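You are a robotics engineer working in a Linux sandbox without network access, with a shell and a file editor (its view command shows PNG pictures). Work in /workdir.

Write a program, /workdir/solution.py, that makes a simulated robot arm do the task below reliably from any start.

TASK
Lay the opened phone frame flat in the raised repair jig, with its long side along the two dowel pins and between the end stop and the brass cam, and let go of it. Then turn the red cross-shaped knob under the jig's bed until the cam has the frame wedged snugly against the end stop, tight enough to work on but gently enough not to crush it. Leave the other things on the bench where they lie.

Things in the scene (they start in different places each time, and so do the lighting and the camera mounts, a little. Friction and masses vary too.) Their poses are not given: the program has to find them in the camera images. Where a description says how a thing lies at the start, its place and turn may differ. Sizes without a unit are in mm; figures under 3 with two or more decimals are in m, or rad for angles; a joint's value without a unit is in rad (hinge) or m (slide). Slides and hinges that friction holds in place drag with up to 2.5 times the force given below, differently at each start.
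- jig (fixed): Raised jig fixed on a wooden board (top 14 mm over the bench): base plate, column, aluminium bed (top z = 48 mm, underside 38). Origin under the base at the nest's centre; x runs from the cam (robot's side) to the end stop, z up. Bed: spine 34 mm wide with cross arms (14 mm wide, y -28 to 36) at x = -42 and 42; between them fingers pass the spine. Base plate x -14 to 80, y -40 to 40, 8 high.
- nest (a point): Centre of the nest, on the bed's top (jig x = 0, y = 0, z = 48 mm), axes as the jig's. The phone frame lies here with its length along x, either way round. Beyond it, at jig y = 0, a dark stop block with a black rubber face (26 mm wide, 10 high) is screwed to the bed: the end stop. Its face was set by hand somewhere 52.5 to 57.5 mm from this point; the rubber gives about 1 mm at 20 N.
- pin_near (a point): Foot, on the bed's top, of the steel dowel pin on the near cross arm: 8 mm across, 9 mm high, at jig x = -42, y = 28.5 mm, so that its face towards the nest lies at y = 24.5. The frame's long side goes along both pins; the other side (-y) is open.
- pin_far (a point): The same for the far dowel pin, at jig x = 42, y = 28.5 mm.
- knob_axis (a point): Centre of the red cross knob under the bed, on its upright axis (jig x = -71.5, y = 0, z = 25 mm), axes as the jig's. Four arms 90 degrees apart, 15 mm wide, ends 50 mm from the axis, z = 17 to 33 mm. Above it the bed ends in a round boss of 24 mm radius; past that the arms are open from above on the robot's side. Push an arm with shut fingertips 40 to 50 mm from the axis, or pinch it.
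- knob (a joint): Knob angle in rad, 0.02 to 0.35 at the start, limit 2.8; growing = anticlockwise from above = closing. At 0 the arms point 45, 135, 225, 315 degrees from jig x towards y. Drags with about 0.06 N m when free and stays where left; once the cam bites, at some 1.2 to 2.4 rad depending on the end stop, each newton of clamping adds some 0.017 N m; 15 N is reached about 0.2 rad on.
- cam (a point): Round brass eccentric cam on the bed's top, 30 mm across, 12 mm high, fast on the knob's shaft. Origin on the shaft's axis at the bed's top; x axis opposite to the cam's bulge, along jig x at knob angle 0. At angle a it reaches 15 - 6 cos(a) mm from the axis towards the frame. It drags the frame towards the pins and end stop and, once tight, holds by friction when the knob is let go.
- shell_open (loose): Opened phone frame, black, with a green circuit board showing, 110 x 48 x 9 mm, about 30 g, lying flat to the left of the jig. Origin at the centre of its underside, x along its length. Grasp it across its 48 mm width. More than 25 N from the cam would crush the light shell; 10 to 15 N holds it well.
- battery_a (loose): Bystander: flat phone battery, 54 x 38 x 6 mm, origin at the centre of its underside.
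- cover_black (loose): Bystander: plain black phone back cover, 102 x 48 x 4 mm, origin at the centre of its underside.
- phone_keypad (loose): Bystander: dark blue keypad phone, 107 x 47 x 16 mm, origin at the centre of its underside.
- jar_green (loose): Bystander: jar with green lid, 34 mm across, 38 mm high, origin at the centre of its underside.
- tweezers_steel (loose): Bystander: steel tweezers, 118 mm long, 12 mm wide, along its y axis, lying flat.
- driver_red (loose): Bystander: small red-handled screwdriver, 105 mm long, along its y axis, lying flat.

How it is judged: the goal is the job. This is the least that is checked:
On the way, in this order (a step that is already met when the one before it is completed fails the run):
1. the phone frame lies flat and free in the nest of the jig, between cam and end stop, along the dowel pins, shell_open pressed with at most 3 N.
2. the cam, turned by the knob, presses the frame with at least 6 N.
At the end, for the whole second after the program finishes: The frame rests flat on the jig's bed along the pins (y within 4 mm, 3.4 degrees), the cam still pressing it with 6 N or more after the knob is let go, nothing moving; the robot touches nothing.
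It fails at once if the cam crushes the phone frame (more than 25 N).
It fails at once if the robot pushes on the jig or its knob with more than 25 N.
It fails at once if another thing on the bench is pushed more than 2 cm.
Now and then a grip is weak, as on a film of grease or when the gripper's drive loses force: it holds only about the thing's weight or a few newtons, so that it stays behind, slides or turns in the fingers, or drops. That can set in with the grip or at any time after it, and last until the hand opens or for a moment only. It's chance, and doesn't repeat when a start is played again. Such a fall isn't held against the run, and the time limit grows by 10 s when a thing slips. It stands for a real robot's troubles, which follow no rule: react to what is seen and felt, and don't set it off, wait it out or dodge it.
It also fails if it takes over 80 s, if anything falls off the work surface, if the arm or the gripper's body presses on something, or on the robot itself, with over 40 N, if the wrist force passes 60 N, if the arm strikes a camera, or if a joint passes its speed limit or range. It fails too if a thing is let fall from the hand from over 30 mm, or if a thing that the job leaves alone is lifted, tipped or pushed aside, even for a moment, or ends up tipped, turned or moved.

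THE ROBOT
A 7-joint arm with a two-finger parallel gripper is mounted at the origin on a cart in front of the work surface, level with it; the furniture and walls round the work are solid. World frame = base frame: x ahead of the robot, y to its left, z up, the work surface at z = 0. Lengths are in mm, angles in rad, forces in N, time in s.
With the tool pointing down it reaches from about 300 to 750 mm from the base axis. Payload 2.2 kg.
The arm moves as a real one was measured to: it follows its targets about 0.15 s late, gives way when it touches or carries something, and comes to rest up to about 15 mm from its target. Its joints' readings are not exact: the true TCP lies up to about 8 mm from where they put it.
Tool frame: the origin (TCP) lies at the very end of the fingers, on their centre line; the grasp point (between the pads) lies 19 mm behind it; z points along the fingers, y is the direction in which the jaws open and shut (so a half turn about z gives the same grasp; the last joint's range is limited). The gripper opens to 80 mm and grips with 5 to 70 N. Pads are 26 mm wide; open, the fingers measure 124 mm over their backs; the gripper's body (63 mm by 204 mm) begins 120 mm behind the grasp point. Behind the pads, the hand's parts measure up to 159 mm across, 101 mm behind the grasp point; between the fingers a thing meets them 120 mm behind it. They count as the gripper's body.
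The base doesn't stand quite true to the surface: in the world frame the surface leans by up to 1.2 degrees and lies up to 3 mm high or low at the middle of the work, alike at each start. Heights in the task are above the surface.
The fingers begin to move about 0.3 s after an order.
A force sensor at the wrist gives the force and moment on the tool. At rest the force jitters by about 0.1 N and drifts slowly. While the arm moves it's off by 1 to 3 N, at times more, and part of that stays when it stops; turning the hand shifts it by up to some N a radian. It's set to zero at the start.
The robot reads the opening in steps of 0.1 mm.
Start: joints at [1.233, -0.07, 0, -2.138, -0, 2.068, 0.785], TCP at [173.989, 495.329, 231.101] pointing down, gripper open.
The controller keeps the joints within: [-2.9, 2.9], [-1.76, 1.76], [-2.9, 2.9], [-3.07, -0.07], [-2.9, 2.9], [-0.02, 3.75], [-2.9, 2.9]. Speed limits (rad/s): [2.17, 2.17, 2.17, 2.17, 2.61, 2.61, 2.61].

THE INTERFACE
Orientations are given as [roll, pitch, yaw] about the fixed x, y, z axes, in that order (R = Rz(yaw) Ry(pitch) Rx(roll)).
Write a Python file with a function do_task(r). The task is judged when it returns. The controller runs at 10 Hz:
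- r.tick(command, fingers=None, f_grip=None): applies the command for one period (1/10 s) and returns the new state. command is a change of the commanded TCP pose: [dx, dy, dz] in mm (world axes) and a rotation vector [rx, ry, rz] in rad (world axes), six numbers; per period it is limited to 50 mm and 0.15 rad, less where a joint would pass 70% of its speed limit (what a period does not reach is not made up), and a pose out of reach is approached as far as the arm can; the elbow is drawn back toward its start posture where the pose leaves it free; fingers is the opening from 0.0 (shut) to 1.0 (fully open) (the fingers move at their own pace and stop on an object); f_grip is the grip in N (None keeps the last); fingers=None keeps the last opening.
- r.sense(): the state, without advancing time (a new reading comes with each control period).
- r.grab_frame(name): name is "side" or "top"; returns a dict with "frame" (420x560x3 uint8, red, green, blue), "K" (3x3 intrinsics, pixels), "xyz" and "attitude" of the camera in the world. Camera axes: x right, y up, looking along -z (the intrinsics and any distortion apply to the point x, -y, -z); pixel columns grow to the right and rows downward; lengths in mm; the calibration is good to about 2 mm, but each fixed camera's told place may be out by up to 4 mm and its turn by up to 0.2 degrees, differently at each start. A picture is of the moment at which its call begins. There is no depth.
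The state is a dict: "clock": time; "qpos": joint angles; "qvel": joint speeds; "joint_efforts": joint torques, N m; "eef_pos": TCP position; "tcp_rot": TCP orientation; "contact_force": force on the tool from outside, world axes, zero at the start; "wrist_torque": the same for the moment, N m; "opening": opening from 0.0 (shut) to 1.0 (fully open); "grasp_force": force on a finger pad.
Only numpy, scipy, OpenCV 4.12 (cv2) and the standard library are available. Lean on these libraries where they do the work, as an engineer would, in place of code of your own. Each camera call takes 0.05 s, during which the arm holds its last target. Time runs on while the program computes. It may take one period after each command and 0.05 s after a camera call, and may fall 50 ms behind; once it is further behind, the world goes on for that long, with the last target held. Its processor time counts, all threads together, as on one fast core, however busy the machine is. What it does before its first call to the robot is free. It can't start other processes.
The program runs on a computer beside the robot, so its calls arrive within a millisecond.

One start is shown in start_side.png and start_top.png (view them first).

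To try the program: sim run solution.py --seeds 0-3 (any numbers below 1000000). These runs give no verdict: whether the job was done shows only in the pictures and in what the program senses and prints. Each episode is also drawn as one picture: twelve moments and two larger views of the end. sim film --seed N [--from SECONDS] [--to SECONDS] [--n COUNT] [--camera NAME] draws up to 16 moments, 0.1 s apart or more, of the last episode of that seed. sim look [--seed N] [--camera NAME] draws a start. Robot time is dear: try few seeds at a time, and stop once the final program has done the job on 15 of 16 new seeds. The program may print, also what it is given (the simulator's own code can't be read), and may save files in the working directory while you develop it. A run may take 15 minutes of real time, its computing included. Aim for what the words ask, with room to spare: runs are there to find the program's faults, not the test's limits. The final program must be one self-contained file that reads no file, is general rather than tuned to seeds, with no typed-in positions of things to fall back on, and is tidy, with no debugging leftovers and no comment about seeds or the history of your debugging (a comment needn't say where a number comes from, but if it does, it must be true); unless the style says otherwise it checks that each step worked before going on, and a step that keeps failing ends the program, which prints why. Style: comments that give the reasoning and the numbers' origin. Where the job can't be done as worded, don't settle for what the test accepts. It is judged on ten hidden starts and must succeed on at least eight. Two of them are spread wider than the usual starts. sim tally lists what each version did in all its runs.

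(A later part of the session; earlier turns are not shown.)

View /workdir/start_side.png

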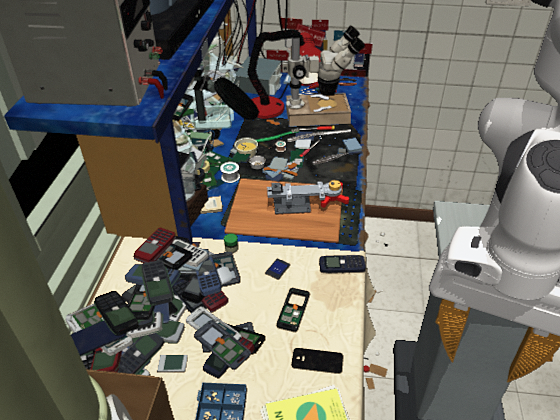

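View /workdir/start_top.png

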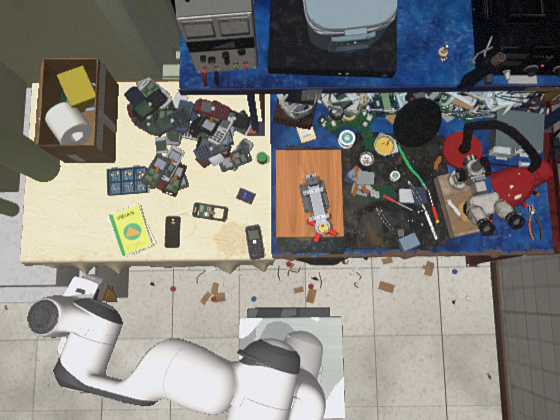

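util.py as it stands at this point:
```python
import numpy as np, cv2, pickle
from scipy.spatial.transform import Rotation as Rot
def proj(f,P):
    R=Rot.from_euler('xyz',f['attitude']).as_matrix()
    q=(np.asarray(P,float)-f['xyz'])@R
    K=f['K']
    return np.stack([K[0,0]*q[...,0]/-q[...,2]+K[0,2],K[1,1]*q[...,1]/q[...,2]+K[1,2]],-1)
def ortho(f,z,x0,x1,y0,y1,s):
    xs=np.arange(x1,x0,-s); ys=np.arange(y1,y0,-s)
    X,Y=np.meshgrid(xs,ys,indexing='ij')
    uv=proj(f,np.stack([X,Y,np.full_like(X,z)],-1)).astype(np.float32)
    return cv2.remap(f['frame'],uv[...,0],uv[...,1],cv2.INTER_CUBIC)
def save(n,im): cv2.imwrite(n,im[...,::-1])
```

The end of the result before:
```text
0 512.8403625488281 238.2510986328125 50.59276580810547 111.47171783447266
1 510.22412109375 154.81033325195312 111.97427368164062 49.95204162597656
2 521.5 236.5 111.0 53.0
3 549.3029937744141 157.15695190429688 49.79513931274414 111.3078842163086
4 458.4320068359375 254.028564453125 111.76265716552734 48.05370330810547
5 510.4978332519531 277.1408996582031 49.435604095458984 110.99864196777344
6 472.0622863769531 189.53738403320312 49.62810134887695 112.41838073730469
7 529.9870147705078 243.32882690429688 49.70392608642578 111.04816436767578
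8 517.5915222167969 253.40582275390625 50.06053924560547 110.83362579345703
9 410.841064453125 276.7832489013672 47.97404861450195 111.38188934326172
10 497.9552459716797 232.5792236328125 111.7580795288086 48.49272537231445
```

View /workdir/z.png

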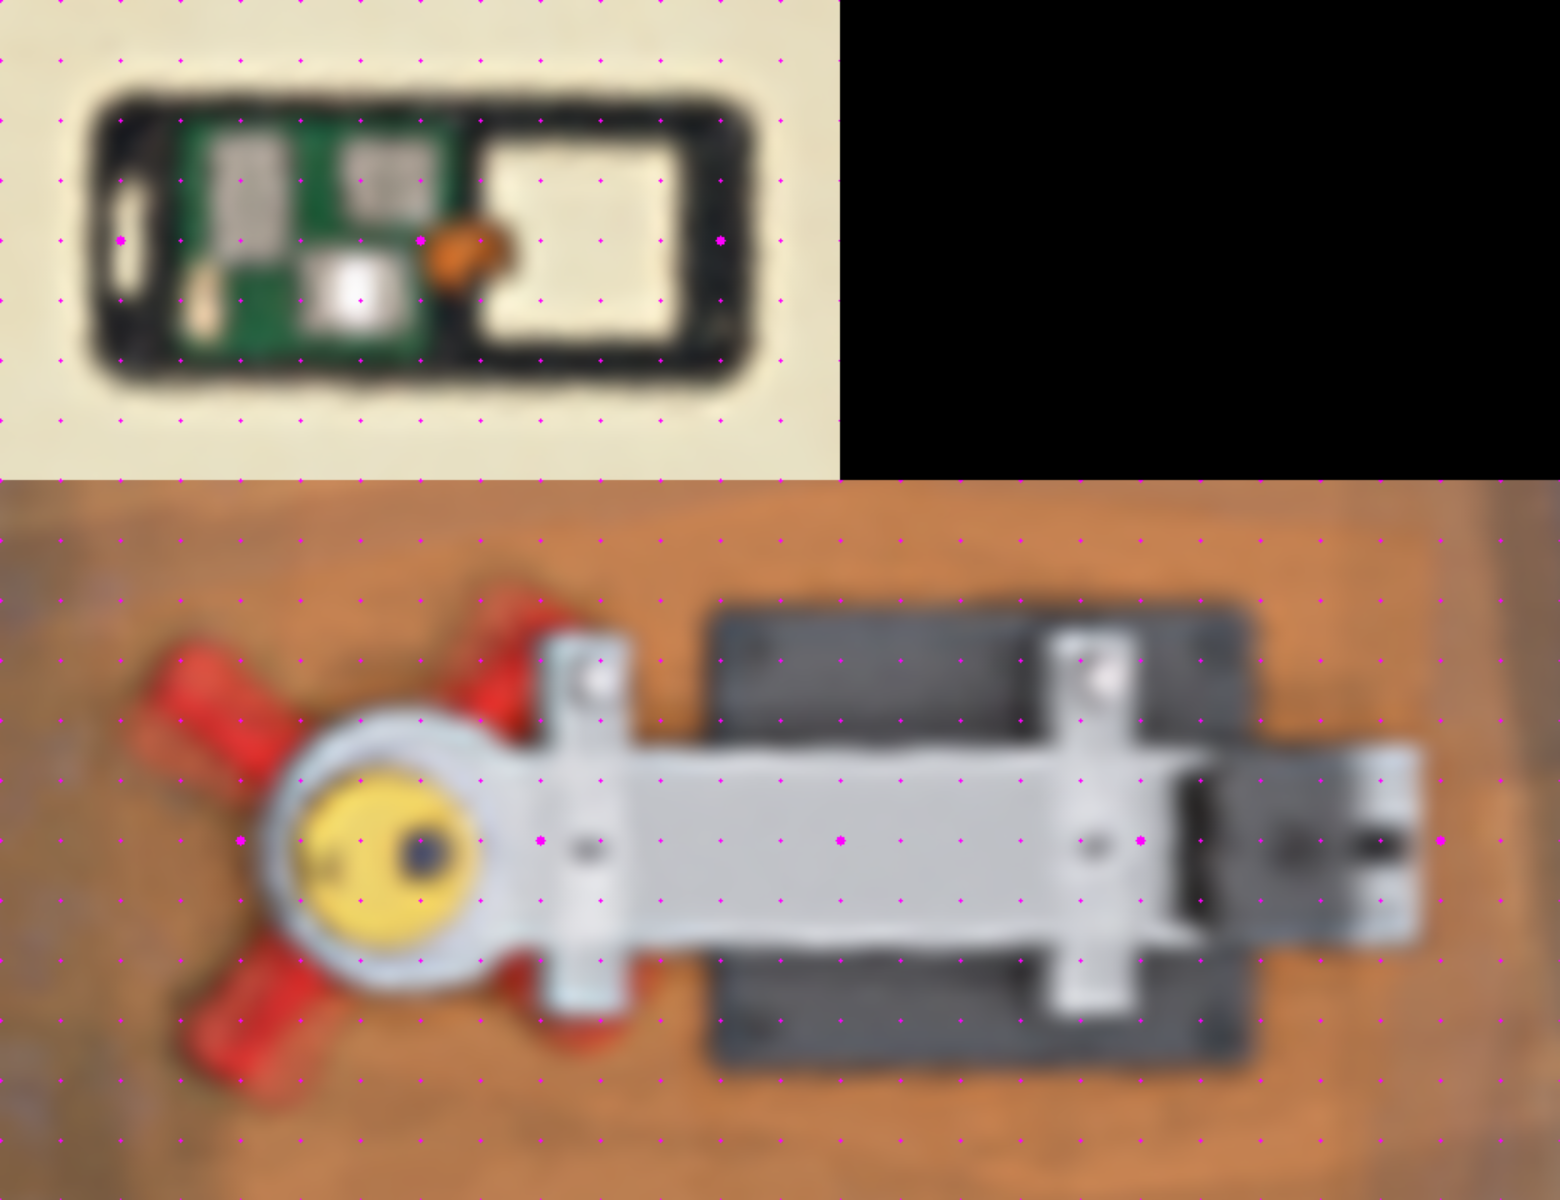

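```bash
cd /workdir; cat > ex1.py <<'E'
import numpy as np, pickle, time
from scipy.spatial.transform import Rotation as Rot
def do_task(r):
    log=[];pics=[]
    s=r.sense(); cp=s['eef_pos'].copy(); cR=Rot.from_euler('xyz',s['tcp_rot'])
    def tick(p,R,tag,**k):
        nonlocal cp,cR,s
        s=r.tick(np.r_[p-cp,(R*cR.inv()).as_rotvec()],**k); cp=np.array(p,float);cR=R
        log.append(dict(s,cp=cp,cR=R.as_euler('xyz'),tag=tag))
    def move(p,yaw,T,tag,**k):
        p0,R0=cp.copy(),cR; R=Rot.from_euler('xyz',[np.pi,0,yaw]); rv=(R*R0.inv()).as_rotvec(); n=int(T*10)
        for i in range(1,n+1):
            u=i/n;u=u*u*(3-2*u); tick(p0+(np.array(p)-p0)*u,Rot.from_rotvec(rv*u)*R0,tag,**k)
    def wait(n,tag,**k):
        for i in range(n): tick(cp,cR,tag,**k)
    def pic(t): pics.append((t,dict(s),r.grab_frame('side'),r.grab_frame('top')))
    pic('start')
    move([420,250,120],1.57,2,'m1'); wait(8,'w1'); move([420,250,40],1.57,1,'m2'); wait(8,'w2'); pic('a')
    move([420,250,40],0.0,2,'rot'); wait(8,'w3'); pic('b')
    move([420,250,40],0.0,1.5,'shut',fingers=0.0); pic('c')
    move([420,250,40],1.57,2,'rot'); wait(5,'w3'); pic('d')
    for d in ([1,0,0],[-1,0,0],[0,-1,0],[0,1,0]):
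        for i in range(15): tick(cp+np.array(d),cR,'slow')
    f0=s['contact_force']
    for i in range(60):
        tick(cp+[0,0,-1.5],cR,'down')
        if s['contact_force'][2]-f0[2]>8:break
    wait(5,'w'); pic('e')
    for i in range(12): tick(cp+[0,0,1.5],cR,'up')
    pickle.dump((log,pics),open('d/ex_%d.pkl'%int(time.time()*1000),'wb'))
E
sim run ex1.py --seeds 0-1; i=0; for f in $(ls d/ex_1*.pkl); do mv $f d/e$i.pkl; i=$((i+1)); done
python3 -c "
from util import *
np.set_printoptions(precision=2,suppress=True,linewidth=200)
rows=[]
for k in (0,1):
  log,pics=pickle.load(open(f'd/e{k}.pkl','rb'))
  for i,l in enumerate(log):
    if (k==0 and (i%2==0 or l['tag'] in('down','up'))) or i%12==0 or l['tag']=='w':print('%.1f'%l['clock'],l['tag'],l['cp'],l['eef_pos']-l['cp'],(Rot.from_euler('xyz',l['tcp_rot'])*Rot.from_euler('xyz',l['cR']).inv()).as_rotvec(degrees=True),l['contact_force'],l['wrist_torque'],'%.2f'%l['opening'])
  row=[]
  for t,s,a,b in pics[1:5]:
    u,v=proj(a,s['eef_pos']); U,V=int(u),int(v)
    im=cv2.resize(a['frame'][V-85:V+30,U-40:U+40],None,fx=6,fy=6,interpolation=cv2.INTER_CUBIC)
    cv2.circle(im,(int((u-U+40.5)*6),int((v-V+85.5)*6)),3,(0,0,255),-1); row.append(im)
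  rows.append(np.hstack(row))
save('z.png',np.vstack(rows))
"
```

View /workdir/z.png

```text
seed 0: ran (24.3 s)
  peaks (forces smoothed over 0.04 s; joint_speed as a share of its limit): {'wrist_N': 9.54, 'joint_speed': 0.44}
seed 1: ran (24.4 s)
  peaks (forces smoothed over 0.04 s; joint_speed as a share of its limit): {'wrist_N': 11.15, 'joint_speed': 0.44}
seed 0 drawn, picture: /workdir/pics/film_14_0.png
seed 1 drawn, picture: /workdir/pics/film_14_1.png
2 run
0.2 m1 [175.39 492.47 229.49] [-1.78  1.77  0.8 ] [-0.    0.   -0.14] [-0.12 -0.   -0.07] [-0. -0. -0.] 1.00
0.4 m1 [188.58 479.41 223.58] [-12.47  11.82   4.51] [-0.26  0.11 -1.35] [-1.69  0.57  0.91] [0.08 0.1  0.  ] 1.00
0.6 m1 [212.11 456.08 213.05] [-18.78  18.16   5.45] [-1.34  0.64 -2.64] [-1.64  0.47 -0.29] [ 0.08  0.02 -0.  ] 1.00
0.8 m1 [243.03 425.43 199.21] [-22.67  22.56   7.45] [-1.72  1.15 -3.56] [-1.36  0.79 -1.16] [ 0.1  -0.01 -0.  ] 1.00
1.0 m1 [278.39 390.38 183.39] [-25.42  24.51   9.13] [-1.65  1.34 -4.11] [-0.38  0.63 -1.14] [ 0.07 -0.01  0.  ] 1.00
1.2 m1 [315.22 353.87 166.9 ] [-26.33  24.32   9.45] [-1.44  1.42 -4.37] [ 0.26  1.57 -0.69] [ 0.04 -0.03  0.  ] 1.00
1.4 m1 [350.58 318.82 151.07] [-26.48  22.05  10.19] [-1.02  1.41 -4.34] [-1.1   2.12 -1.04] [ 0.02 -0.05 -0.  ] 1.00
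1.6 m1 [381.5  288.16 137.23] [-26.34  17.69  12.76] [-0.32  1.27 -3.99] [-1.51  1.09  0.8 ] [-0.04 -0.02  0.01] 1.00
1.8 m1 [405.03 264.84 126.7 ] [-21.85  11.92  11.11] [-0.18  0.93 -3.25] [-2.61  0.76 -0.31] [-0.04 -0.04 -0.  ] 1.00
2.0 m1 [418.21 251.77 120.8 ] [-15.16   3.44   5.63] [-0.41  0.57 -2.15] [-1.78 -0.49 -0.05] [-0.08  0.    0.  ] 1.00
2.2 w1 [420. 250. 120.] [-6.43 -4.76  2.19] [-0.6   0.36 -1.03] [-2.71 -0.46 -0.06] [-0.06 -0.01  0.  ] 1.00
2.4 w1 [420. 250. 120.] [-5.42 -4.37  2.22] [-0.64  0.29 -0.58] [-2.63  0.2  -0.37] [0.   0.06 0.  ] 1.00
2.6 w1 [420. 250. 120.] [-5.69 -3.76  2.36] [-0.67  0.26 -0.47] [-2.61  0.01 -0.08] [-0.    0.06  0.  ] 1.00
2.8 w1 [420. 250. 120.] [-5.32 -4.29  2.46] [-0.7   0.22 -0.47] [-2.33  0.11 -0.2 ] [-0.    0.05  0.  ] 1.00
3.0 m2 [420.   250.   117.76] [-5.28 -4.29  4.78] [-0.73  0.19 -0.45] [-2.53 -0.09 -0.04] [0.   0.06 0.  ] 1.00
3.2 m2 [420.   250.   102.72] [-5.05 -4.59 16.59] [-0.87  0.26 -0.42] [-2.7  -0.33  0.63] [0.   0.05 0.  ] 1.00
3.4 m2 [420. 250.  80.] [-5.17 -4.76 21.93] [-1.05  0.44 -0.4 ] [-3.06 -0.58  0.96] [ 0.02  0.05 -0.  ] 1.00
3.6 m2 [420.   250.    57.28] [-5.54 -5.07 19.56] [-1.2   0.57 -0.38] [-3.15  0.41 -1.31] [0.02 0.04 0.  ] 1.00
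3.8 m2 [420.   250.    42.24] [-5.08 -4.91 12.84] [-1.23  0.6  -0.36] [-2.05 -0.31  0.2 ] [0.01 0.05 0.  ] 1.00
4.0 w2 [420. 250.  40.] [-4.17 -4.5   2.69] [-1.22  0.56 -0.35] [-3.01  0.49 -0.63] [0.02 0.05 0.  ] 1.00
4.2 w2 [420. 250.  40.] [-3.49 -3.98  1.54] [-1.1   0.46 -0.37] [-2.34  0.12  0.25] [ 0.02  0.04 -0.01] 1.00
4.4 w2 [420. 250.  40.] [-3.51 -3.71  1.49] [-1.02  0.49 -0.39] [-2.65  0.27  0.04] [0.02 0.05 0.01] 1.00
4.6 w2 [420. 250.  40.] [-3.64 -3.48  1.41] [-0.96  0.52 -0.4 ] [-2.36  0.26 -0.02] [0.01 0.05 0.01] 1.00
4.9 rot [420. 250.  40.] [-3.75 -3.25  1.33] [-0.88  0.57  0.23] [-2.44  0.16 -0.04] [ 0.01  0.06 -0.01] 1.00
5.1 rot [420. 250.  40.] [-3.4  -3.82  1.31] [-0.84  0.62  4.63] [-2.98  0.2  -0.53] [0.   0.05 0.02] 1.00
5.3 rot [420. 250.  40.] [-3.16 -4.2   1.31] [-0.81  0.65  8.66] [-1.37 -0.28 -0.3 ] [0.02 0.03 0.  ] 1.00
5.5 rot [420. 250.  40.] [-3.16 -4.2   1.31] [-0.79  0.67 11.49] [-1.47 -0.5   0.22] [ 0.01 -0.    0.01] 1.00
5.7 rot [420. 250.  40.] [-3.16 -4.2   1.31] [-0.78  0.68 13.25] [ 0.73 -0.57  0.73] [ 0.01 -0.04 -0.  ] 1.00
5.9 rot [420. 250.  40.] [-3.18 -4.15  1.31] [-0.76  0.69 13.96] [ 2.42 -2.2   0.9 ] [ 0.01 -0.08 -0.01] 1.00
6.1 rot [420. 250.  40.] [-3.18 -4.15  1.32] [-0.74  0.7  13.61] [ 4.11 -1.29  0.46] [-0.01 -0.12 -0.03] 1.00
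6.3 rot [420. 250.  40.] [-3.15 -4.11  1.39] [-0.75  0.67 12.23] [ 3.78 -4.21  0.06] [-0.03 -0.14 -0.04] 1.00
6.5 rot [420. 250.  40.] [-3.18 -3.99  1.45] [-0.78  0.64  9.8 ] [ 4.26 -4.63 -0.47] [-0.07 -0.18 -0.05] 1.00
6.7 rot [420. 250.  40.] [-3.16 -4.    1.46] [-0.81  0.61  6.33] [ 6.94 -5.48  0.6 ] [-0.09 -0.18 -0.08] 1.00
6.9 w3 [420. 250.  40.] [-3.16 -3.99  1.47] [-0.83  0.58  2.47] [ 5.61 -5.85  0.62] [-0.1  -0.19 -0.07] 1.00
7.1 w3 [420. 250.  40.] [-3.16 -4.    1.46] [-0.83  0.58  1.31] [ 5.97 -5.88  0.07] [-0.1  -0.19 -0.06] 1.00
7.3 w3 [420. 250.  40.] [-3.16 -4.    1.46] [-0.83  0.57  1.08] [ 5.94 -5.99 -0.09] [-0.11 -0.19 -0.06] 1.00
7.5 w3 [420. 250.  40.] [-3.28 -3.8   1.46] [-0.83  0.58  1.02] [ 5.99 -6.13 -0.01] [-0.12 -0.2  -0.06] 1.00
7.8 shut [420. 250.  40.] [-3.7  -3.16  1.4 ] [-0.79  0.61  0.98] [ 6.2  -5.87 -0.11] [-0.1  -0.2  -0.06] 1.00
8.0 shut [420. 250.  40.] [-3.76 -3.13  1.34] [-0.76  0.64  0.95] [ 6.01 -6.05 -0.12] [-0.1  -0.2  -0.06] 1.00
8.2 shut [420. 250.  40.] [-3.93 -2.92  1.28] [-0.71  0.67  0.91] [ 6.08 -5.99 -0.11] [-0.1  -0.21 -0.06] 0.81
8.4 shut [420. 250.  40.] [-4.05 -2.78  1.22] [-0.66  0.71  0.87] [ 6.09 -6.19  0.02] [-0.11 -0.2  -0.06] 0.56
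8.6 shut [420. 250.  40.] [-4.18 -2.61  1.18] [-0.62  0.74  0.84] [ 6.12 -6.16 -0.08] [-0.11 -0.21 -0.07] 0.31
8.8 shut [420. 250.  40.] [-4.3  -2.47  1.13] [-0.58  0.77  0.81] [ 6.16 -6.11 -0.08] [-0.12 -0.21 -0.06] 0.06
9.0 shut [420. 250.  40.] [-4.41 -2.34  1.09] [-0.54  0.79  0.78] [ 6.05 -6.21  0.06] [-0.12 -0.2  -0.06] 0.01
9.2 shut [420. 250.  40.] [-4.51 -2.21  1.06] [-0.51  0.82  0.75] [ 6.08 -6.25 -0.16] [-0.12 -0.21 -0.06] 0.01
9.5 rot [420. 250.  40.] [-4.7  -1.93  1.02] [-0.49  0.84 -1.77] [ 5.95 -6.27 -0.03] [-0.13 -0.22 -0.06] 0.01
9.7 rot [420. 250.  40.] [-5.51 -0.64  0.97] [-0.47  0.86 -6.65] [ 6.13 -5.79 -0.16] [-0.11 -0.2  -0.08] 0.01
9.9 rot [420. 250.  40.] [-5.57 -0.61  0.91] [ -0.41   0.92 -10.15] [ 4.97 -4.71 -0.5 ] [-0.11 -0.2  -0.07] 0.01
10.1 rot [420. 250.  40.] [-5.75 -0.39  0.85] [ -0.32   1.   -12.5 ] [ 6.01 -3.85 -0.22] [-0.07 -0.18 -0.05] 0.01
10.3 rot [420. 250.  40.] [-5.84 -0.29  0.81] [ -0.29   1.04 -13.74] [ 4.52 -3.13  0.4 ] [-0.05 -0.15 -0.04] 0.01
10.5 rot [420. 250.  40.] [-5.8  -0.33  0.8 ] [ -0.26   1.06 -13.92] [ 3.51 -1.9   0.97] [-0.03 -0.13 -0.02] 0.01
10.7 rot [420. 250.  40.] [-5.69 -0.27  0.84] [ -0.22   1.06 -13.06] [ 2.87 -1.28  1.29] [-0.01 -0.08 -0.01] 0.01
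10.9 rot [420. 250.  40.] [-5.63 -0.22  0.89] [ -0.18   1.06 -11.15] [ 0.96 -0.76 -0.14] [-0.01 -0.04  0.01] 0.01
11.1 rot [420. 250.  40.] [-5.59 -0.19  0.93] [-0.13  1.07 -8.2 ] [-1.06 -0.73 -0.32] [-0.01  0.    0.02] 0.01
11.3 rot [420. 250.  40.] [-5.57 -0.16  0.96] [-0.08  1.07 -4.22] [-2.45 -0.47  0.43] [-0.01  0.03  0.01] 0.01
11.5 w3 [420. 250.  40.] [-5.56 -0.14  0.96] [-0.05  1.07 -1.71] [-2.32 -0.   -0.54] [-0.02  0.03  0.01] 0.01
11.7 w3 [420. 250.  40.] [-5.55 -0.14  0.97] [-0.04  1.07 -1.23] [-2.38  0.02  0.07] [-0.02  0.02  0.  ] 0.01
12.0 slow [421. 250.  40.] [-6.54 -0.13  0.97] [-0.04  1.07 -1.12] [-2.26  0.08  0.12] [-0.02  0.03  0.  ] 0.01
12.2 slow [423. 250.  40.] [-8.18  0.08  1.1 ] [-0.    1.01 -1.08] [-2.25 -0.05  0.21] [-0.03  0.03  0.01] 0.01
12.4 slow [425. 250.  40.] [-8.95  0.69  1.92] [ 0.06  0.89 -1.02] [-2.87  0.41 -0.11] [-0.03  0.04  0.01] 0.01
12.6 slow [427. 250.  40.] [-8.88  0.39  2.9 ] [ 0.13  0.75 -1.02] [-2.2   0.56  0.33] [-0.03  0.04 -0.  ] 0.01
12.8 slow [429. 250.  40.] [-8.86  0.01  3.72] [ 0.19  0.62 -1.01] [-2.62  0.38  0.2 ] [-0.03  0.05  0.01] 0.01
13.0 slow [431. 250.  40.] [-8.71 -0.08  3.79] [ 0.22  0.55 -1.  ] [-2.34 -0.25  0.21] [-0.04  0.05  0.  ] 0.01
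13.2 slow [433. 250.  40.] [-8.36 -0.09  3.59] [ 0.24  0.49 -1.  ] [-2.52  0.2   0.45] [-0.04  0.06  0.  ] 0.01
13.4 slow [435. 250.  40.] [-8.01 -0.05  3.52] [ 0.28  0.42 -0.99] [-2.41  0.1   0.1 ] [-0.03  0.06  0.  ] 0.01
13.6 slow [433. 250.  40.] [-4.56 -0.08  3.28] [ 0.29  0.39 -0.98] [-2.76  0.18 -0.07] [-0.05  0.07  0.01] 0.01
13.8 slow [431. 250.  40.] [-2.64 -0.12  3.13] [ 0.28  0.41 -0.98] [-2.63  0.    0.24] [-0.04  0.05  0.01] 0.01
14.0 slow [429. 250.  40.] [-0.74 -0.02  3.11] [ 0.28  0.41 -0.97] [-2.54  0.29  0.51] [-0.04  0.04  0.01] 0.01
14.2 slow [427. 250.  40.] [-0.37  0.24  2.31] [ 0.21  0.52 -0.85] [-2.41  0.28  0.26] [-0.04  0.04  0.01] 0.01
14.4 slow [425. 250.  40.] [-0.32  0.36  1.31] [ 0.13  0.66 -0.72] [-2.18 -0.25  0.08] [-0.03  0.05  0.  ] 0.01
14.6 slow [423. 250.  40.] [-0.11  0.44  0.4 ] [ 0.06  0.78 -0.61] [-2.4   0.27  0.23] [-0.03  0.04  0.  ] 0.01
14.8 slow [421. 250.  40.] [ 0.05  0.54 -0.53] [-0.02  0.91 -0.49] [-2.36  0.12  0.41] [-0.03  0.02  0.01] 0.01
15.0 slow [420. 249.  40.] [-0.77  1.62 -1.45] [-0.1   1.03 -0.37] [-2.58 -0.01  0.06] [-0.01  0.04  0.01] 0.01
15.2 slow [420. 247.  40.] [-1.46  2.67 -2.11] [-0.16  1.12 -0.42] [-2.45  0.02  0.22] [-0.01  0.04  0.  ] 0.01
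15.4 slow [420. 245.  40.] [-1.24  2.66 -2.61] [-0.22  1.17 -0.62] [-2.38  0.02  0.49] [-0.02  0.03  0.  ] 0.01
15.6 slow [420. 243.  40.] [-1.23  2.81 -3.1 ] [-0.29  1.23 -0.79] [-2.11 -0.13  0.14] [-0.01  0.02  0.  ] 0.01
15.8 slow [420. 241.  40.] [-1.3   2.87 -3.13] [-0.33  1.25 -0.9 ] [-2.23  0.48  0.17] [-0.01  0.03  0.  ] 0.01
16.0 slow [420. 239.  40.] [-1.46  2.79 -3.01] [-0.38  1.27 -0.9 ] [-2.41  0.38  0.36] [-0.    0.01 -0.  ] 0.01
16.2 slow [420. 237.  40.] [-1.54  2.8  -2.99] [-0.41  1.27 -0.89] [-2.39  0.09 -0.22] [0.   0.02 0.01] 0.01
16.4 slow [420. 235.  40.] [-1.58  2.87 -3.01] [-0.43  1.26 -0.87] [-2.88  0.    0.31] [-0.    0.03  0.  ] 0.01
16.6 slow [420. 237.  40.] [-1.58 -0.31 -2.91] [-0.43  1.24 -0.86] [-2.49  0.35  0.13] [0.01 0.03 0.01] 0.01
16.8 slow [420. 239.  40.] [-1.35 -2.04 -2.78] [-0.4   1.19 -0.84] [-2.24  0.28  0.19] [-0.02  0.02 -0.  ] 0.01
17.0 slow [420. 241.  40.] [-1.78 -2.64 -2.7 ] [-0.38  1.14 -0.67] [-2.41 -0.03  0.12] [-0.02  0.03  0.01] 0.01
17.2 slow [420. 243.  40.] [-2.35 -3.03 -2.62] [-0.35  1.08 -0.47] [-2.24 -0.15  0.04] [-0.02  0.03  0.01] 0.01
17.4 slow [420. 245.  40.] [-2.81 -3.59 -2.53] [-0.32  1.03 -0.3 ] [-2.62 -0.03  0.05] [-0.02  0.03  0.01] 0.01
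17.6 slow [420. 247.  40.] [-3.15 -4.   -2.27] [-0.3   0.98 -0.11] [-2.56  0.05 -0.48] [-0.03  0.03  0.01] 0.01
17.8 slow [420. 249.  40.] [-3.07 -4.17 -1.68] [-0.25  0.9   0.07] [-2.44  0.    0.32] [-0.02  0.04  0.01] 0.01
18.0 down [420.  250.   38.5] [-3.08 -3.41  0.35] [-0.21  0.82  0.25] [-2.72  0.38  0.04] [-0.    0.04  0.  ] 0.01
18.1 down [420. 250.  37.] [-3.28 -2.97  1.88] [-0.21  0.82  0.31] [-2.56  0.07  0.21] [-0.    0.02  0.01] 0.01
18.2 down [420.  250.   35.5] [-3.31 -2.92  3.38] [-0.21  0.82  0.32] [-2.49 -0.06 -0.01] [-0.02  0.04  0.  ] 0.01
18.3 down [420. 250.  34.] [-3.31 -2.92  4.87] [-0.21  0.82  0.32] [-2.31  0.03  0.24] [-0.02  0.04  0.01] 0.01
18.4 down [420.  250.   32.5] [-3.46 -3.    6.09] [-0.22  0.85  0.32] [-2.34  0.18  0.39] [-0.02  0.03  0.01] 0.01
18.5 down [420. 250.  31.] [-3.78 -3.18  6.53] [-0.26  0.92  0.31] [-2.63 -0.12  0.2 ] [-0.03  0.04  0.01] 0.01
18.6 down [420.  250.   29.5] [-3.91 -3.24  6.39] [-0.28  0.95  0.31] [-3.    0.53  0.33] [-0.01  0.04 -0.  ] 0.01
18.7 down [420. 250.  28.] [-3.96 -3.24  6.08] [-0.28  0.97  0.31] [-2.28  0.04  0.09] [-0.01  0.03  0.01] 0.01
18.8 down [420.  250.   26.5] [-3.95 -3.22  5.9 ] [-0.28  0.98  0.31] [-2.57  0.67  0.34] [-0.02  0.04  0.01] 0.01
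18.9 down [420. 250.  25.] [-3.92 -3.19  5.9 ] [-0.28  0.98  0.31] [-2.39  0.17  0.21] [-0.03  0.03  0.  ] 0.01
19.0 down [420.  250.   23.5] [-3.89 -3.16  5.99] [-0.28  0.98  0.31] [-2.64 -0.42  0.12] [-0.02  0.04 -0.  ] 0.01
19.1 down [420. 250.  22.] [-3.87 -3.13  6.05] [-0.28  0.98  0.31] [-2.55 -0.1   0.32] [-0.01  0.03  0.  ] 0.01
19.2 down [420.  250.   20.5] [-3.87 -3.11  6.08] [-0.28  0.99  0.31] [-2.82  0.07  0.62] [-0.02  0.04 -0.01] 0.01
19.3 down [420. 250.  19.] [-3.88 -3.07  6.07] [-0.28  0.99  0.31] [-2.97  0.17  0.29] [-0.02  0.03  0.01] 0.01
19.4 down [420.  250.   17.5] [-3.9  -3.04  6.06] [-0.27  0.99  0.31] [-2.64 -0.11 -0.4 ] [-0.02  0.03  0.  ] 0.01
19.5 down [420. 250.  16.] [-3.91 -3.01  6.06] [-0.27  1.    0.31] [-2.51  0.22  0.3 ] [-0.01  0.04 -0.  ] 0.01
19.6 down [420.  250.   14.5] [-3.92 -2.98  6.07] [-0.27  1.    0.31] [-2.2   0.41  0.02] [-0.01  0.03  0.  ] 0.01
19.7 down [420. 250.  13.] [-3.93 -2.96  6.08] [-0.27  1.    0.32] [-2.46  0.07  0.1 ] [-0.02  0.03  0.01] 0.01
19.8 down [420.  250.   11.5] [-3.95 -2.94  6.09] [-0.27  1.    0.32] [-2.8   0.37  0.28] [-0.01  0.04  0.  ] 0.01
19.9 down [420. 250.  10.] [-3.98 -2.92  6.1 ] [-0.26  1.    0.32] [-3.17 -0.06  0.3 ] [-0.02  0.05 -0.  ] 0.01
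20.0 down [420.  250.    8.5] [-4.   -2.9   6.11] [-0.26  1.01  0.32] [-2.34  0.2   0.2 ] [-0.02  0.03 -0.  ] 0.01
20.1 down [420. 250.   7.] [-4.03 -2.89  6.11] [-0.26  1.01  0.32] [-2.27 -0.2   0.2 ] [-0.02  0.03 -0.01] 0.01
20.2 down [420.  250.    5.5] [-4.06 -2.88  6.12] [-0.26  1.01  0.32] [-2.58 -0.03  0.52] [-0.01  0.03  0.  ] 0.01
20.3 down [420. 250.   4.] [-4.1  -2.87  6.13] [-0.25  1.01  0.32] [-2.51  0.28  0.35] [-0.02  0.04  0.  ] 0.01
20.4 down [420.  250.    2.5] [-4.14 -2.87  6.14] [-0.25  1.01  0.32] [-2.56  0.14  0.41] [-0.02  0.03  0.01] 0.01
20.5 down [420. 250.   1.] [-4.18 -2.87  6.15] [-0.25  1.01  0.32] [-2.69 -0.06  0.17] [-0.02  0.04  0.  ] 0.01
20.6 down [420.  250.   -0.5] [-4.22 -2.87  6.16] [-0.24  1.01  0.32] [-2.04  0.07  0.2 ] [-0.02  0.04  0.  ] 0.01
20.7 down [420. 250.  -2.] [-4.27 -2.87  6.17] [-0.24  1.01  0.32] [-2.16  0.14 -0.19] [-0.02  0.04  0.  ] 0.01
20.8 down [420.  250.   -3.5] [-4.25 -2.83  6.27] [-0.23  1.    0.32] [-3.27 -0.42  4.09] [-0.13  0.29  0.01] 0.01
20.9 down [420. 250.  -5.] [-4.22 -2.81  7.69] [-0.23  0.99  0.32] [-3.94 -0.76  5.18] [-0.28  0.52  0.01] 0.01
21.0 down [420.  250.   -6.5] [-4.23 -2.82  9.18] [-0.23  0.99  0.32] [-3.96 -0.69  5.44] [-0.26  0.48  0.01] 0.01
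21.1 down [420. 250.  -8.] [-4.26 -2.83 10.6 ] [-0.23  0.99  0.32] [-3.84 -0.64  6.47] [-0.27  0.51  0.02] 0.01
21.2 down [420.  250.   -9.5] [-4.26 -2.83 11.98] [-0.23  0.99  0.32] [-4.2  -0.85  8.06] [-0.33  0.62  0.01] 0.01
21.3 w [420.  250.   -9.5] [-4.25 -2.82 11.89] [-0.22  0.98  0.32] [-4.52 -0.87  9.38] [-0.39  0.74  0.01] 0.01
21.4 w [420.  250.   -9.5] [-4.25 -2.82 11.88] [-0.22  0.98  0.32] [-4.54 -0.97  9.54] [-0.4   0.74  0.01] 0.01
21.5 w [420.  250.   -9.5] [-4.25 -2.82 11.88] [-0.22  0.98  0.32] [-4.61 -1.04  9.47] [-0.41  0.75  0.01] 0.01
21.6 w [420.  250.   -9.5] [-4.25 -2.82 11.88] [-0.22  0.98  0.32] [-4.49 -1.12  9.56] [-0.41  0.74  0.01] 0.01
21.7 w [420.  250.   -9.5] [-4.26 -2.82 11.88] [-0.22  0.98  0.32] [-4.63 -1.09  9.47] [-0.41  0.74  0.01] 0.01
21.9 up [420. 250.  -8.] [-4.25 -2.82 10.38] [-0.22  0.98  0.32] [-4.59 -1.01  9.51] [-0.4   0.74  0.01] 0.01
22.0 up [420.  250.   -6.5] [-4.25 -2.82  8.88] [-0.22  0.98  0.32] [-4.6  -1.03  9.63] [-0.42  0.74  0.01] 0.01
22.1 up [420. 250.  -5.] [-4.25 -2.82  7.38] [-0.22  0.98  0.32] [-4.6  -1.06  9.63] [-0.42  0.74  0.02] 0.01
22.2 up [420.  250.   -3.5] [-4.25 -2.82  5.88] [-0.22  0.98  0.32] [-4.53 -1.07  9.56] [-0.42  0.74  0.01] 0.01
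22.3 up [420. 250.  -2.] [-4.23 -2.8   4.39] [-0.22  0.98  0.32] [-4.68 -1.06  9.44] [-0.44  0.78  0.01] 0.01
22.4 up [420.  250.   -0.5] [-4.18 -2.77  2.96] [-0.22  0.97  0.32] [-5.01 -1.26  8.72] [-0.49  0.86  0.02] 0.01
22.5 up [420. 250.   1.] [-4.12 -2.74  1.55] [-0.21  0.96  0.32] [-5.08 -1.4   7.57] [-0.51  0.88  0.02] 0.01
22.6 up [420.  250.    2.5] [-4.06 -2.7   0.15] [-0.2   0.95  0.32] [-5.27 -1.39  6.38] [-0.53  0.89  0.02] 0.01
22.7 up [420. 250.   4.] [-4.   -2.66 -1.24] [-0.2   0.94  0.32] [-5.09 -1.35  5.05] [-0.52  0.87  0.01] 0.01
22.8 up [420.  250.    5.5] [-3.93 -2.61 -2.62] [-0.19  0.93  0.32] [-4.42 -0.96  3.27] [-0.38  0.65  0.01] 0.01
22.9 up [420. 250.   7.] [-3.62 -2.4  -3.82] [-0.17  0.89  0.32] [-2.92  0.3   0.72] [-0.07  0.14 -0.01] 0.01
23.0 up [420.  250.    8.5] [-2.67 -1.75 -4.71] [-0.12  0.8   0.33] [-3.05  0.15  0.21] [-0.03  0.04 -0.  ] 0.01
0.2 m1 [175.39 492.47 229.48] [-1.78  1.77  0.8 ] [-0.    0.   -0.14] [-0.03 -0.05 -0.03] [-0.  0. -0.] 1.00
1.4 m1 [350.58 318.82 151.07] [-26.48  22.05  10.19] [-1.01  1.41 -4.34] [ 2.05  1.51 -0.96] [ 0.01 -0.1  -0.01] 1.00
2.6 w1 [420. 250. 120.] [-5.69 -3.76  2.37] [-0.67  0.25 -0.47] [ 0.99  1.46 -0.08] [ 0.01 -0.03 -0.01] 1.00
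3.8 m2 [420.   250.    42.24] [-5.08 -4.92 12.84] [-1.23  0.6  -0.36] [ 2.    1.04 -0.2 ] [ 0.01 -0.04 -0.01] 1.00
5.1 rot [420. 250.  40.] [-3.41 -3.82  1.31] [-0.84  0.62  4.63] [ 1.06  1.48 -0.1 ] [ 0.   -0.04  0.01] 1.00
6.3 rot [420. 250.  40.] [-3.15 -4.12  1.39] [-0.75  0.67 12.23] [-3.22 -1.02 -0.43] [ 0.05  0.02 -0.  ] 1.00
7.5 w3 [420. 250.  40.] [-3.28 -3.8   1.46] [-0.83  0.58  1.02] [-5.71 -0.26  0.46] [ 0.1   0.03 -0.02] 1.00
8.8 shut [420. 250.  40.] [-4.3  -2.47  1.13] [-0.58  0.77  0.81] [-5.68 -0.19  0.18] [ 0.1   0.02 -0.02] 0.06
10.1 rot [420. 250.  40.] [-5.75 -0.38  0.85] [ -0.32   1.   -12.5 ] [-2.78 -0.86  0.09] [ 0.05  0.02 -0.02] 0.01
11.3 rot [420. 250.  40.] [-5.58 -0.16  0.96] [-0.08  1.07 -4.22] [0.61 1.33 0.13] [-0.02 -0.05 -0.  ] 0.01
12.6 slow [427. 250.  40.] [-8.89  0.38  2.9 ] [ 0.13  0.75 -1.02] [1.05 1.33 0.25] [-0.02 -0.04 -0.01] 0.01
13.8 slow [431. 250.  40.] [-2.64 -0.12  3.13] [ 0.28  0.41 -0.98] [ 1.16  1.1  -0.01] [-0.05 -0.04 -0.01] 0.01
15.0 slow [420. 249.  40.] [-0.77  1.61 -1.45] [-0.1   1.03 -0.37] [1.51 0.98 0.29] [-0.02 -0.05 -0.01] 0.01
16.2 slow [420. 237.  40.] [-1.55  2.8  -2.99] [-0.41  1.27 -0.89] [ 0.81  1.35 -0.03] [-0.01 -0.06 -0.01] 0.01
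17.4 slow [420. 245.  40.] [-2.81 -3.59 -2.54] [-0.32  1.03 -0.3 ] [ 1.31  0.84 -0.36] [-0.02 -0.06 -0.01] 0.01
18.6 down [420.  250.   29.5] [-3.91 -3.24  6.4 ] [-0.28  0.95  0.31] [ 1.04  1.25 -0.01] [-0.02 -0.06 -0.02] 0.01
19.8 down [420.  250.   11.5] [-3.96 -2.94  6.09] [-0.27  1.    0.32] [1.74 0.7  0.07] [-0.02 -0.05 -0.01] 0.01
21.0 down [420.  250.   -6.5] [-4.24 -2.82  9.18] [-0.23  0.99  0.32] [-0.07  0.29  5.29] [-0.26  0.39 -0.02] 0.01
21.4 w [420. 250. -11.] [-4.26 -2.82 13.29] [-0.21  0.97  0.32] [-0.99 -0.28 10.71] [-0.44  0.73 -0.01] 0.01
21.5 w [420. 250. -11.] [-4.26 -2.82 13.28] [-0.21  0.96  0.32] [-1.14 -0.38 11.03] [-0.47  0.75 -0.  ] 0.01
21.6 w [420. 250. -11.] [-4.26 -2.82 13.28] [-0.21  0.96  0.32] [-1.1  -0.36 10.86] [-0.46  0.76  0.  ] 0.01
21.7 w [420. 250. -11.] [-4.26 -2.82 13.28] [-0.21  0.96  0.32] [-1.01 -0.38 10.98] [-0.47  0.75 -0.01] 0.01
21.8 w [420. 250. -11.] [-4.26 -2.82 13.27] [-0.21  0.96  0.32] [-1.07 -0.36 11.  ] [-0.47  0.76 -0.  ] 0.01
22.3 up [420. 250.  -5.] [-4.26 -2.82  7.28] [-0.21  0.96  0.32] [-1.   -0.36 10.98] [-0.47  0.75 -0.01] 0.01
```

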